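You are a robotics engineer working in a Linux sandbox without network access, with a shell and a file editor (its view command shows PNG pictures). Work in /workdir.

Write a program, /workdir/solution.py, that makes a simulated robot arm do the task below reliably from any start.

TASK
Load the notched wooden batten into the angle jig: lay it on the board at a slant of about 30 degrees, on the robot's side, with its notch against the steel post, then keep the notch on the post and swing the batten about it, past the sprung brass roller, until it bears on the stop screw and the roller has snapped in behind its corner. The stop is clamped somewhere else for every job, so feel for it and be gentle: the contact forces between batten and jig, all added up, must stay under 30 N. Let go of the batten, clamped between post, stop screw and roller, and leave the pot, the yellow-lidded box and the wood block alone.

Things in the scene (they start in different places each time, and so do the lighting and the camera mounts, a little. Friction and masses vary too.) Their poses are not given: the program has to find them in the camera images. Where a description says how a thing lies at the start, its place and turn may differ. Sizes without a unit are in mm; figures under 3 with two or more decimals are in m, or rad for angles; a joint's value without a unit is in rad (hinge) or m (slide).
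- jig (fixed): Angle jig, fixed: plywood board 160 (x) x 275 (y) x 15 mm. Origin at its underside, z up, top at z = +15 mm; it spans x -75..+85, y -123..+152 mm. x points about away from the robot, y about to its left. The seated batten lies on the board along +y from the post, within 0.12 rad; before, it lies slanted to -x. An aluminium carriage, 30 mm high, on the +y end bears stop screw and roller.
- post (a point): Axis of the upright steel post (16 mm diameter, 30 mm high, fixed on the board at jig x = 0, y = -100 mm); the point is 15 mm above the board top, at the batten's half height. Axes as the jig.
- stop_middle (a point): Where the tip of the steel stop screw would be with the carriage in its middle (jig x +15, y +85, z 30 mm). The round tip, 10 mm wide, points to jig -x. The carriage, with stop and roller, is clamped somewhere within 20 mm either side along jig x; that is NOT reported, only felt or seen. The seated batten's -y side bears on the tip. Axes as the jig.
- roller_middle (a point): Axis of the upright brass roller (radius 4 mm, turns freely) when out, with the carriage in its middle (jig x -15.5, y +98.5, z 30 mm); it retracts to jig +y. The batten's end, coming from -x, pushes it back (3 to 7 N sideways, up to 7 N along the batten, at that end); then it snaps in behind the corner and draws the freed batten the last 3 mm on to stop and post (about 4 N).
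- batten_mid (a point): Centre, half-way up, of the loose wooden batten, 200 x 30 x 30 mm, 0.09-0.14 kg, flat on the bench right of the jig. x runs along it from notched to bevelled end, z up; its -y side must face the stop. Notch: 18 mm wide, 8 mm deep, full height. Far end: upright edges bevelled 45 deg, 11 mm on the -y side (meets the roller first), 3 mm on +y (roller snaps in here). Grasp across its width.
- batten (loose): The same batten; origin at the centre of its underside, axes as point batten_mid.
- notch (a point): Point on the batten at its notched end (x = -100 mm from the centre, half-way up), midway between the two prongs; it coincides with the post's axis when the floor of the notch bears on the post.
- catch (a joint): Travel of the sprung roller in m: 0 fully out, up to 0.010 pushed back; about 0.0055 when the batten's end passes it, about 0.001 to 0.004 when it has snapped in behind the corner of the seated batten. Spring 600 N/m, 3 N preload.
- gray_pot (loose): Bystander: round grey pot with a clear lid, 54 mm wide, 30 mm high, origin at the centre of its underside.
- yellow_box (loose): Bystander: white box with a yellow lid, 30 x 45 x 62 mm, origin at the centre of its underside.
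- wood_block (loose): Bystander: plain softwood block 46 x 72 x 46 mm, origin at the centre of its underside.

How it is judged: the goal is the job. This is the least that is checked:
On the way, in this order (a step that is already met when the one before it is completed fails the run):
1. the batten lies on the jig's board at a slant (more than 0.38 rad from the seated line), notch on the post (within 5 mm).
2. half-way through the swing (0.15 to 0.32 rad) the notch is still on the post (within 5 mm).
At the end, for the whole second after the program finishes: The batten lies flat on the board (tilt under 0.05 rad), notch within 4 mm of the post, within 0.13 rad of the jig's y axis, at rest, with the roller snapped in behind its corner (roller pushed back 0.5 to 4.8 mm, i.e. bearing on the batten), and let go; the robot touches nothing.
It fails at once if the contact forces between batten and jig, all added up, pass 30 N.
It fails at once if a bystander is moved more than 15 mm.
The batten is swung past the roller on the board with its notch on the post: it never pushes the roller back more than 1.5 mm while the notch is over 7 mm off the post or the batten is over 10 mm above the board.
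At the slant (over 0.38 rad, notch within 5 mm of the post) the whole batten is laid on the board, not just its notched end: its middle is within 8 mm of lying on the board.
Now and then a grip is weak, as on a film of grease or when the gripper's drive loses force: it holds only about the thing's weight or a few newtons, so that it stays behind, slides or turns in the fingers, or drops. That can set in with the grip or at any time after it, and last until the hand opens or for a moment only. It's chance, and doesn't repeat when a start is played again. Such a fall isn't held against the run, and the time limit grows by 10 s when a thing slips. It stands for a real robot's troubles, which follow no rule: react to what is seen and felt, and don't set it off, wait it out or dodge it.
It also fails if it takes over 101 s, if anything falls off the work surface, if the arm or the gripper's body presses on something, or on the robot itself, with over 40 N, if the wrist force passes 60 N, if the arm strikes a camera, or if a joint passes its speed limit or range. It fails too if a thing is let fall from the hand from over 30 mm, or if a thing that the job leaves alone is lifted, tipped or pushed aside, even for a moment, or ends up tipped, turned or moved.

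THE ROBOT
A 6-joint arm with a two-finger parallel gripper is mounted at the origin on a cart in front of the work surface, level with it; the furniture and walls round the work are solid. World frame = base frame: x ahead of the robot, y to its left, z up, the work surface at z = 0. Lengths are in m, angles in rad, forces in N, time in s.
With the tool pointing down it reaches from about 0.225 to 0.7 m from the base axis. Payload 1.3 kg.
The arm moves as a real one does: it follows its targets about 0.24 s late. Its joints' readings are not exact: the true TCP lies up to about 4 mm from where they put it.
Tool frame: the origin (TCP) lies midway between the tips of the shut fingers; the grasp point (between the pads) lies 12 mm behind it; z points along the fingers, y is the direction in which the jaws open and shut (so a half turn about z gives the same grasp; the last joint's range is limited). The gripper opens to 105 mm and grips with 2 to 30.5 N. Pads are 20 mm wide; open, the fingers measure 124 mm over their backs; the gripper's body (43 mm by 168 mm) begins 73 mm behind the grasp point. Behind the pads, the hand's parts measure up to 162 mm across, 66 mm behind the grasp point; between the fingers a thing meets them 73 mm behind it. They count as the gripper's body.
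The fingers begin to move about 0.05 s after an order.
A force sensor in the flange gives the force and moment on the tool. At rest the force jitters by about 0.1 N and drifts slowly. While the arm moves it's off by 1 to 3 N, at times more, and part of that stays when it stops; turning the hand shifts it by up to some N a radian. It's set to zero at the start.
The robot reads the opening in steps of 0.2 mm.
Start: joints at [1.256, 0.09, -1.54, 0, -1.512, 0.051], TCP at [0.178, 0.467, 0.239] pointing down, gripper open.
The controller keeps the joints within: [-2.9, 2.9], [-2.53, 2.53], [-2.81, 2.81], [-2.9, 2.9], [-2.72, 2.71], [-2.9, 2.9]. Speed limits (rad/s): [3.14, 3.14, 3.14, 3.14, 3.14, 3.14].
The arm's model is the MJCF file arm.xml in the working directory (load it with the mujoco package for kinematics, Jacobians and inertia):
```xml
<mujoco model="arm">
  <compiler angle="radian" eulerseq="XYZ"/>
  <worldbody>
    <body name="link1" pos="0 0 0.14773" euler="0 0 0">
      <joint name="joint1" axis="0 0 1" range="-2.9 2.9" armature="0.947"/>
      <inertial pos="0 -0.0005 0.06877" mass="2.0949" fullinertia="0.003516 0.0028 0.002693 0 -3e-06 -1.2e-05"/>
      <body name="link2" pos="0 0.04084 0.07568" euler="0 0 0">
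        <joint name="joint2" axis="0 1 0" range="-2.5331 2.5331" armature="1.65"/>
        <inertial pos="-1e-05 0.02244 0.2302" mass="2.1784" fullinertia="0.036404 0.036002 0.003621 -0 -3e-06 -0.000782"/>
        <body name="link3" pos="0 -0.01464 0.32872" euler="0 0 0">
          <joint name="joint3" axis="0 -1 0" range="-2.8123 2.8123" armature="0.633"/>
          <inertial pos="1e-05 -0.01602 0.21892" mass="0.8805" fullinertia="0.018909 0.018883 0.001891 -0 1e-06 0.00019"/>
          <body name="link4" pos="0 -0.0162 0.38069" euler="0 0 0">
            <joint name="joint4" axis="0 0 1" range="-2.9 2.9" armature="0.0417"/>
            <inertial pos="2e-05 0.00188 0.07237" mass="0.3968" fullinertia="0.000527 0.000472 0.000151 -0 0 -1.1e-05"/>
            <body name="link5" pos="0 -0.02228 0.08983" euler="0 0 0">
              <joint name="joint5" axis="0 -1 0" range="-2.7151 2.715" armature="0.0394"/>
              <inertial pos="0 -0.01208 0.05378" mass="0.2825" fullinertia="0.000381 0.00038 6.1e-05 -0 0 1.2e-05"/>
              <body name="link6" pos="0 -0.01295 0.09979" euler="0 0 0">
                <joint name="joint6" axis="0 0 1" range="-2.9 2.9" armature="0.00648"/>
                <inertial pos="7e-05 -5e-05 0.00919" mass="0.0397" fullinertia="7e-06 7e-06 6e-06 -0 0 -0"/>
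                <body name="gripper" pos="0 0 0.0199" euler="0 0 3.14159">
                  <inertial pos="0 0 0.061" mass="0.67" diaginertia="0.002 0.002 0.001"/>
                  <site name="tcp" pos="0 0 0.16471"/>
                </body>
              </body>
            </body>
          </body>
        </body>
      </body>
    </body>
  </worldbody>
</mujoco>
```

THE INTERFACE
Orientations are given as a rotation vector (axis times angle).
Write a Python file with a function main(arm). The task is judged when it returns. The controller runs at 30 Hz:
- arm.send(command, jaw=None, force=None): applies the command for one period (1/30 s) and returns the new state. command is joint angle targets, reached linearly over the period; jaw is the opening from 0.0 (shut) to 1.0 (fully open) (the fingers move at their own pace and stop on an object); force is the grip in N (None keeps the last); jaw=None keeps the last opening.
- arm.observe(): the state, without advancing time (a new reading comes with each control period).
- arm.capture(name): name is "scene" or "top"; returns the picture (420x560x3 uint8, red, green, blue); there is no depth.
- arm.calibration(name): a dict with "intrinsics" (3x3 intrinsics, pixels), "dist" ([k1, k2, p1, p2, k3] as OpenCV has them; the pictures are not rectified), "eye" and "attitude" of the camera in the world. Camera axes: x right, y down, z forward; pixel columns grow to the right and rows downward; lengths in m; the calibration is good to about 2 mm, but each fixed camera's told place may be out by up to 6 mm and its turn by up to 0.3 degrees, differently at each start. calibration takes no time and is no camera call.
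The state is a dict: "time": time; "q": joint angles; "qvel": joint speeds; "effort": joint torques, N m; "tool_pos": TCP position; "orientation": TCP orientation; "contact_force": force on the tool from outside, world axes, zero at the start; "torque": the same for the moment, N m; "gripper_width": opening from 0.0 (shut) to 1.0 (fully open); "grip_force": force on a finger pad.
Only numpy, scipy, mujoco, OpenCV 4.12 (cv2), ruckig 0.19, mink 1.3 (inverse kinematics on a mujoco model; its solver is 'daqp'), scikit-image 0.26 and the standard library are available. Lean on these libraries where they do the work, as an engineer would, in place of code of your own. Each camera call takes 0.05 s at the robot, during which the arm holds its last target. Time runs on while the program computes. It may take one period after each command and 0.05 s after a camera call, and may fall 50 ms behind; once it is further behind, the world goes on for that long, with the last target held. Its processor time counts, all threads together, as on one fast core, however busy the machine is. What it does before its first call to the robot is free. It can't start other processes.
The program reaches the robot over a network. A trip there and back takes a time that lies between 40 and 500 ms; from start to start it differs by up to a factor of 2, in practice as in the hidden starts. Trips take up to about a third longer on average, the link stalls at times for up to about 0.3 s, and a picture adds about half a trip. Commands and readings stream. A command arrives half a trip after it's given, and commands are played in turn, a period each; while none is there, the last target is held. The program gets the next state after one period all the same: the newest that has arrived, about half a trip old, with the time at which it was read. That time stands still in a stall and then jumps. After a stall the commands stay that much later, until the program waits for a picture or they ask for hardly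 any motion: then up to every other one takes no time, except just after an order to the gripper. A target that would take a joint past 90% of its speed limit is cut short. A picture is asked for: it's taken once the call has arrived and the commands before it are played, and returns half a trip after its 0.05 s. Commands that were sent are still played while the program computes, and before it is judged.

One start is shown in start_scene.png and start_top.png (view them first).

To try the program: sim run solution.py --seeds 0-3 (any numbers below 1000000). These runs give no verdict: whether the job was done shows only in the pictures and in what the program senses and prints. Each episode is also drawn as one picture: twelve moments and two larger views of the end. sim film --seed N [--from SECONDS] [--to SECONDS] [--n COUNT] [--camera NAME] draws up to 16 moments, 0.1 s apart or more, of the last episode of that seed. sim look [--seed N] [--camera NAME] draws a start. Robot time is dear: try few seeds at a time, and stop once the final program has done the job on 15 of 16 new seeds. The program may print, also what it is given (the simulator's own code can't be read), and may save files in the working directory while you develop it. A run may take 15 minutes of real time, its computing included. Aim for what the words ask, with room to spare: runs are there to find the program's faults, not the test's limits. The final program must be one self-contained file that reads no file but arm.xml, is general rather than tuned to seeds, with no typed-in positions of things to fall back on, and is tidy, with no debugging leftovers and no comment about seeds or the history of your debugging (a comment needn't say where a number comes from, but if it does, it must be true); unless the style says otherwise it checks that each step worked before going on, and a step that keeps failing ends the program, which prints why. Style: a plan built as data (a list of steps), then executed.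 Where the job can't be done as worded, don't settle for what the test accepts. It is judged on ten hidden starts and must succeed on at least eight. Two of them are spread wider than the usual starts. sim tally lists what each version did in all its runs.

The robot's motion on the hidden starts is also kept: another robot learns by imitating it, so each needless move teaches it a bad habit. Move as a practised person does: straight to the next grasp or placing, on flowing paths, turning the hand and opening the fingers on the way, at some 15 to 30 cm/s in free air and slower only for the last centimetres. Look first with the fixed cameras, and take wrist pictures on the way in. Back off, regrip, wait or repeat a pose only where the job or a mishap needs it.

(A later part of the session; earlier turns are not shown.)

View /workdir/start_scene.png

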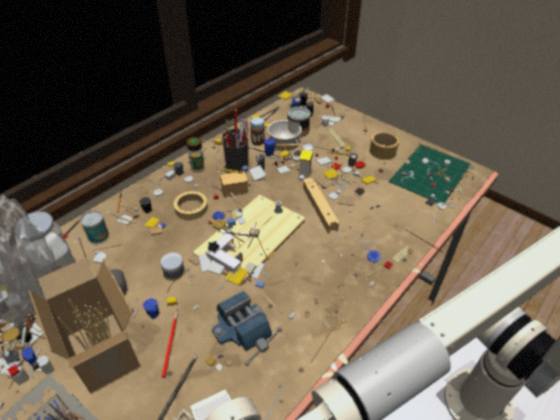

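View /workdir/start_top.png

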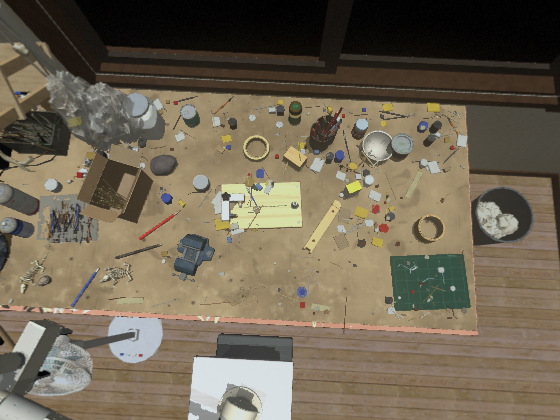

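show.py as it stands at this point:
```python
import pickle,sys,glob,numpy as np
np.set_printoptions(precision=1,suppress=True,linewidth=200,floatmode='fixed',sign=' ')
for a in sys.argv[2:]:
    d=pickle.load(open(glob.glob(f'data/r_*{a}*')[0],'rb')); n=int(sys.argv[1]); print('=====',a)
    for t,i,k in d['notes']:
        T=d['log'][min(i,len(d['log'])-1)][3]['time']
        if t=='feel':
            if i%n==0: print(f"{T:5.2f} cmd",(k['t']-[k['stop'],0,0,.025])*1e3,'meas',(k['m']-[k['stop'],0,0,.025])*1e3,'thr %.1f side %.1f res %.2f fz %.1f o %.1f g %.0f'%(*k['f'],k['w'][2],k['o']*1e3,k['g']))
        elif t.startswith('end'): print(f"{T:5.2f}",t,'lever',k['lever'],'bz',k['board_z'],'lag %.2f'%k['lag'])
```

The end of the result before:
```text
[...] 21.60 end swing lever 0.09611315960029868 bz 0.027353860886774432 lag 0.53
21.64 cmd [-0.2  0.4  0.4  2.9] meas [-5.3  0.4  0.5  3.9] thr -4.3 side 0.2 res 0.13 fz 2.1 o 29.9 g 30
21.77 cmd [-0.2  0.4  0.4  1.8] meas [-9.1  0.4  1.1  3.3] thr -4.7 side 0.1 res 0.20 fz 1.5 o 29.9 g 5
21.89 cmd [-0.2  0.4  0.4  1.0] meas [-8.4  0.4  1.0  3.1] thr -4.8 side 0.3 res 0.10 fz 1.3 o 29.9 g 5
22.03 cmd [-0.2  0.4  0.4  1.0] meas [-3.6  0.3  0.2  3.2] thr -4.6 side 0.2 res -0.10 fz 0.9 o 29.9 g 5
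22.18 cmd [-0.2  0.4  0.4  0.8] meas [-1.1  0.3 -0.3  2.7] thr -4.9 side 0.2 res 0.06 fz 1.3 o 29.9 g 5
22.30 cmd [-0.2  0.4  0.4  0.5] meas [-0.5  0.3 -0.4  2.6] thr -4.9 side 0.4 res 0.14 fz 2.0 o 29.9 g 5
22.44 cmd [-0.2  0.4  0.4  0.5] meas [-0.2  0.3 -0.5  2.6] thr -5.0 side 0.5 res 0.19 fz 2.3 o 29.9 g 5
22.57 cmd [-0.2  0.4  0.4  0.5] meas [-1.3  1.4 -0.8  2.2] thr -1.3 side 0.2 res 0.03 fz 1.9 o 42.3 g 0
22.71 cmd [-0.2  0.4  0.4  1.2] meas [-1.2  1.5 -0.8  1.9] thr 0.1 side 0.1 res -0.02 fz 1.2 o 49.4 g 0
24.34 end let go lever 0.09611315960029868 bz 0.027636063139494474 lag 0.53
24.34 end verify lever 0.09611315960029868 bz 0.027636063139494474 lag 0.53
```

```bash
cd /workdir; python show.py 4 8443.048 8455.904 | awk '$1>10.2 || /====/'
```

```text
===== 8443.048
10.30 cmd [ 520.9    4.0    0.0    1.1] meas [ 521.1   17.5    0.3    0.5] thr -0.0 side -0.0 res -0.01 fz 0.0 o 29.9 g 10
10.46 cmd [ 520.9    2.7    0.0    1.0] meas [ 520.6   10.4    0.2    0.9] thr -0.1 side -0.0 res -0.00 fz -0.1 o 29.9 g 10
10.59 cmd [520.9   1.6  -0.0   1.0] meas [ 520.7    6.5    0.2    1.0] thr -0.1 side 0.0 res -0.01 fz -0.1 o 29.9 g 10
10.72 cmd [520.9   0.6  -0.0   0.9] meas [ 520.8    4.2    0.1    1.0] thr -0.1 side 0.0 res -0.01 fz 0.2 o 29.9 g 10
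10.85 cmd [520.9  -0.4   0.0   0.9] meas [ 521.0    2.8    0.0    1.0] thr -0.0 side 0.0 res -0.01 fz 0.4 o 29.9 g 10
10.99 cmd [520.9  -1.5   0.0   0.9] meas [521.0   1.6  -0.0   1.0] thr 0.0 side 0.0 res 0.00 fz 0.2 o 29.9 g 10
11.12 cmd [520.9  -2.5   0.0   0.9] meas [521.0   0.6  -0.0   0.9] thr -0.0 side 0.0 res -0.01 fz 0.2 o 29.9 g 10
11.25 cmd [520.9  -3.6   0.0   0.9] meas [521.2  -0.4   0.0   0.9] thr 0.4 side -0.0 res -0.00 fz 0.4 o 29.9 g 10
11.39 cmd [520.9  -4.6   0.0   0.9] meas [522.0  -0.4   0.0   0.5] thr 2.9 side 0.1 res -0.00 fz 1.3 o 29.9 g 10
11.42 end seat notch lever 0.10320917762035287 bz 0.02508532370030706 lag 0.38
11.53 cmd [ 520.9    0.5    0.0    0.4] meas [522.2  -0.0  -0.0   0.1] thr 5.7 side 0.5 res -0.00 fz 1.9 o 29.9 g 10
11.65 cmd [520.9   0.5   0.0  -0.7] meas [522.2  -0.1  -0.0   0.1] thr 8.4 side 0.9 res 0.04 fz 3.7 o 29.9 g 10
11.79 cmd [520.9   0.5   0.0  -1.8] meas [522.2  -0.1  -0.0   0.1] thr 9.0 side 1.1 res 0.05 fz 4.1 o 29.9 g 10
11.88 end lay down lever 0.10320917762035287 bz 0.025091511055914083 lag 0.38
11.93 cmd [520.9   0.5   0.0  -2.0] meas [521.1  -0.1  -0.0   0.1] thr 9.1 side 1.0 res 0.13 fz 6.7 o 29.9 g 10
12.05 cmd [509.8   1.4   0.2  -0.2] meas [520.1  -0.1  -0.0   0.1] thr 10.3 side 2.0 res 0.26 fz 10.7 o 29.9 g 30
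12.17 cmd [ 480.9    1.5    0.4    1.0] meas [519.7  -0.1  -0.0   0.0] thr 11.6 side 2.6 res 0.34 fz 13.1 o 29.9 g 30
12.32 cmd [ 434.2    1.5    0.7    1.7] meas [514.6  -0.1   0.0   0.0] thr 10.4 side 2.4 res 0.30 fz 12.4 o 29.9 g 30
12.45 cmd [ 380.9    1.5    0.9    2.1] meas [ 498.2    0.0    0.7    0.1] thr 5.1 side -0.1 res 0.17 fz 6.9 o 29.9 g 30
12.59 cmd [ 327.6    1.5    0.8    2.1] meas [ 467.8    0.1    0.8    1.1] thr 1.5 side -2.5 res 0.02 fz 0.1 o 29.9 g 30
12.72 cmd [ 274.2    1.5    0.5    1.6] meas [ 420.7    0.1    0.7    2.2] thr 1.4 side -2.3 res 0.02 fz -0.6 o 29.9 g 30
12.84 cmd [ 220.9    1.5    0.3    1.4] meas [ 370.1    0.2    0.6    2.6] thr 1.7 side -2.1 res 0.01 fz -0.1 o 29.9 g 30
12.98 cmd [ 167.6    1.5    0.0    1.2] meas [ 317.3    0.2    0.5    2.6] thr 2.0 side -1.6 res 0.02 fz -0.0 o 29.9 g 30
13.12 cmd [117.1   1.5  -0.1   1.1] meas [ 263.8    0.3    0.4    2.3] thr 2.2 side -1.1 res 0.03 fz 0.3 o 29.9 g 30
13.26 cmd [80.3  1.5 -0.2  1.0] meas [ 210.2    0.4    0.3    1.9] thr 2.4 side -0.7 res 0.03 fz 0.2 o 29.9 g 30
13.38 cmd [54.4  1.5 -0.3  1.0] meas [ 161.1    0.5    0.2    1.6] thr 2.6 side -0.3 res 0.02 fz 0.8 o 29.9 g 30
13.53 cmd [36.0  1.5 -0.3  0.9] meas [ 119.3    0.5    0.5    1.2] thr 2.7 side -0.2 res 0.23 fz 1.1 o 29.9 g 30
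13.66 cmd [23.1  1.5 -0.4  0.9] meas [ 85.7   0.5   0.4   1.1] thr 2.5 side -2.0 res 0.71 fz 0.6 o 29.9 g 30
13.78 cmd [14.0  1.5 -0.6  0.9] meas [ 53.4   0.6   0.1   1.0] thr 2.3 side 0.6 res 0.19 fz 1.2 o 29.9 g 30
13.93 cmd [ 7.5  1.5 -0.5  0.9] meas [ 34.0   0.6   0.1   1.0] thr 1.6 side 1.1 res 0.18 fz 1.4 o 29.9 g 30
14.05 cmd [ 2.5  1.5 -0.3  0.9] meas [21.4  0.7 -0.1  1.0] thr 0.8 side 1.3 res 0.19 fz 1.6 o 29.9 g 30
14.19 cmd [-2.3  1.5 -0.2  0.9] meas [12.5  0.7 -0.3  0.9] thr 0.2 side 1.1 res 0.11 fz 1.0 o 29.9 g 30
14.32 cmd [-7.2  1.5 -0.1  0.9] meas [ 4.4  0.7 -1.1  1.2] thr -0.8 side 0.4 res -0.50 fz -1.2 o 29.9 g 30
14.45 cmd [-12.1   1.5  -0.0   0.9] meas [ 2.5  0.8 -1.3  1.4] thr -1.7 side 0.2 res -0.50 fz -0.9 o 29.9 g 30
14.59 cmd [-17.0   1.5  -0.1   0.9] meas [-2.5  0.8 -0.6  1.4] thr -2.3 side -0.7 res -0.17 fz 0.1 o 29.9 g 30
14.72 cmd [-1.9  0.8  0.0  0.9] meas [-6.8  0.8  0.1  1.2] thr -2.6 side -0.3 res 0.11 fz 1.1 o 29.9 g 30
14.72 end swing lever 0.10320917762035287 bz 0.025091511055914083 lag 0.38
14.86 cmd [-1.9  0.8  0.0 -0.2] meas [-11.3   0.8   0.5   1.1] thr -2.9 side -0.6 res 0.50 fz 2.0 o 30.1 g 5
14.98 cmd [-1.9  0.8  0.0 -1.2] meas [-14.9   0.8   0.9   0.6] thr -3.0 side 0.4 res 0.52 fz 2.2 o 30.1 g 5
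15.12 cmd [-1.9  0.8  0.0 -1.5] meas [-8.8  0.8  0.1  0.5] thr -2.7 side 1.0 res 0.36 fz 1.3 o 30.1 g 5
15.25 cmd [-1.9  0.8  0.0 -1.8] meas [-3.6  0.8 -0.9  0.4] thr -2.3 side 1.4 res 0.44 fz 2.4 o 30.1 g 5
15.39 cmd [-1.9  0.8  0.0 -1.8] meas [-2.1  0.8 -1.3  0.2] thr -2.0 side 1.9 res 0.59 fz 6.0 o 30.1 g 5
15.53 cmd [-1.9  0.8  0.0 -1.8] meas [-2.3  1.7 -2.0 -0.5] thr -0.9 side 1.2 res 0.32 fz 4.6 o 36.3 g 0
15.66 cmd [-1.9  0.8  0.0 -1.6] meas [-1.7  2.0 -1.1 -1.5] thr 0.0 side 0.1 res 0.02 fz 1.3 o 49.0 g 0
17.32 end let go lever 0.10320917762035287 bz 0.02535013917716451 lag 0.38
17.32 end verify lever 0.10320917762035287 bz 0.02535013917716451 lag 0.38
===== 8455.904
10.27 cmd [420.9  -7.4   0.0   1.0] meas [421.4  -1.5   0.1   0.7] thr 3.0 side 0.2 res -0.02 fz 0.7 o 30.1 g 10
10.27 end seat notch lever 0.10612420651219479 bz 0.02523520183033693 lag 0.38
10.39 cmd [420.9   0.5  -0.1   0.2] meas [421.4  -0.0   0.1   0.5] thr 5.9 side 0.7 res -0.01 fz 1.9 o 30.1 g 10
10.54 cmd [420.9   0.5  -0.1  -0.8] meas [421.6  -0.1   0.1   0.4] thr 8.5 side 1.4 res -0.01 fz 3.4 o 30.1 g 10
10.68 cmd [420.9   0.5  -0.1  -1.6] meas [421.7  -0.1   0.1   0.4] thr 11.0 side 1.9 res 0.00 fz 4.8 o 30.1 g 10
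10.80 cmd [420.9   0.5  -0.1  -1.6] meas [421.4  -0.1   0.1   0.4] thr 12.0 side 2.3 res 0.04 fz 5.8 o 30.1 g 10
10.93 cmd [420.9   0.5  -0.1  -1.6] meas [418.8  -0.1   0.0   0.3] thr 8.6 side 2.4 res 0.10 fz 5.6 o 30.1 g 10
10.93 end lay down lever 0.10612420651219479 bz 0.025337000045112003 lag 0.38
11.07 cmd [414.2   1.1   0.1  -0.2] meas [417.8  -0.1  -0.1   0.1] thr 8.1 side 2.9 res 0.19 fz 7.7 o 30.1 g 10
11.21 cmd [ 389.8    1.5    0.5    1.0] meas [416.7  -0.1   0.0   0.1] thr 9.0 side 3.8 res 0.23 fz 10.3 o 29.9 g 30
11.33 cmd [ 347.6    1.5    1.0    1.8] meas [415.9  -0.1   0.1   0.1] thr 9.3 side 4.0 res 0.32 fz 11.7 o 29.9 g 30
11.47 cmd [ 294.2    1.5    1.4    2.3] meas [408.4  -0.1   0.3   0.1] thr 6.5 side 2.0 res 0.27 fz 8.2 o 29.9 g 30
11.60 cmd [ 240.9    1.5    1.5    2.6] meas [383.7  -0.1   1.8   0.5] thr 2.0 side -0.3 res 0.07 fz 2.0 o 29.9 g 30
11.74 cmd [ 187.6    1.4    1.5    2.1] meas [347.7  -0.1   1.8   1.7] thr 0.4 side 0.0 res 0.00 fz 0.3 o 29.9 g 30
11.88 cmd [ 134.6    1.3    1.5    1.7] meas [296.8  -0.1   1.9   2.6] thr 0.2 side 0.0 res -0.01 fz 0.2 o 29.9 g 30
12.00 cmd [ 92.7   1.3   1.5   1.5] meas [248.5  -0.2   1.9   2.8] thr 0.2 side -0.0 res -0.01 fz 0.1 o 29.9 g 30
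12.12 cmd [ 63.1   1.3   1.5   1.4] meas [195.7  -0.3   1.8   2.6] thr 0.2 side -0.0 res -0.02 fz -0.1 o 29.9 g 30
12.28 cmd [ 42.2   1.3   1.5   1.3] meas [142.3  -0.3   1.7   2.2] thr 0.2 side 0.0 res -0.01 fz 0.4 o 29.9 g 30
12.41 cmd [ 27.4   1.3   1.5   1.2] meas [103.6  -0.5   1.8   1.9] thr 0.0 side -0.1 res 0.15 fz -0.0 o 29.9 g 30
12.53 cmd [ 17.0   1.3   1.4   1.2] meas [68.1 -0.5  2.0  1.6] thr -0.9 side -0.0 res 0.30 fz 0.7 o 29.9 g 30
12.67 cmd [ 9.7  1.3  1.5  1.2] meas [47.1 -0.5  1.6  1.6] thr -2.6 side 0.4 res 0.10 fz 0.5 o 29.9 g 30
12.81 cmd [ 4.4  1.3  1.5  1.2] meas [30.2 -0.4  1.3  1.7] thr -4.3 side -0.1 res 0.10 fz 0.2 o 29.9 g 30
12.94 cmd [-0.5  1.3  1.5  1.2] meas [ 19.2   0.1   1.3   1.6] thr -4.9 side -0.2 res 0.10 fz 0.8 o 29.9 g 30
13.07 cmd [-5.4  1.3  1.5  1.1] meas [ 11.5   0.4   1.2   1.5] thr -5.0 side -0.3 res 0.11 fz 0.4 o 29.9 g 30
13.20 cmd [-10.3   1.3   1.4   1.1] meas [ 4.5  0.4  1.0  1.7] thr -5.1 side -0.3 res 0.01 fz 0.1 o 29.9 g 30
13.34 cmd [-15.3   1.3   1.4   1.1] meas [-0.1  0.4  1.0  1.6] thr -5.3 side -0.3 res -0.08 fz 0.1 o 29.9 g 30
13.47 cmd [-20.2   1.3   1.4   1.1] meas [-4.2  0.4  1.7  1.4] thr -4.9 side 0.0 res 0.25 fz 1.1 o 29.9 g 30
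13.61 cmd [-25.1   1.3   1.4   1.1] meas [-8.2  0.4  2.3  1.1] thr -4.5 side 0.2 res 0.57 fz 2.1 o 29.9 g 30
13.74 cmd [-5.7  0.5  2.4  1.1] meas [-10.4   0.5   2.5   1.0] thr -4.5 side -0.3 res 0.99 fz 3.2 o 29.9 g 30
13.74 end swing lever 0.10612420651219479 bz 0.025337000045112003 lag 0.38
13.88 cmd [-5.7  0.5  2.4  0.3] meas [-13.8   0.8   2.9   0.6] thr -3.8 side -0.7 res 1.22 fz 3.0 o 29.9 g 30
14.01 cmd [-5.7  0.5  2.4  0.3] meas [-21.8   0.7   3.0   0.4] thr -6.1 side 0.1 res 0.42 fz 0.2 o 30.1 g 5
14.14 cmd [-5.7  0.5  2.4  0.3] meas [-15.2   1.8   1.2   0.5] thr -3.2 side 0.1 res 0.19 fz 0.9 o 36.4 g 0
14.25 cmd [-5.7  0.5  2.4  0.5] meas [-8.0  2.0  1.0 -0.5] thr 0.0 side -0.0 res -0.01 fz 0.8 o 49.0 g 0
15.94 end let go lever 0.10612420651219479 bz 0.025615887642906204 lag 0.38
15.94 end verify lever 0.10612420651219479 bz 0.025615887642906204 lag 0.38
```

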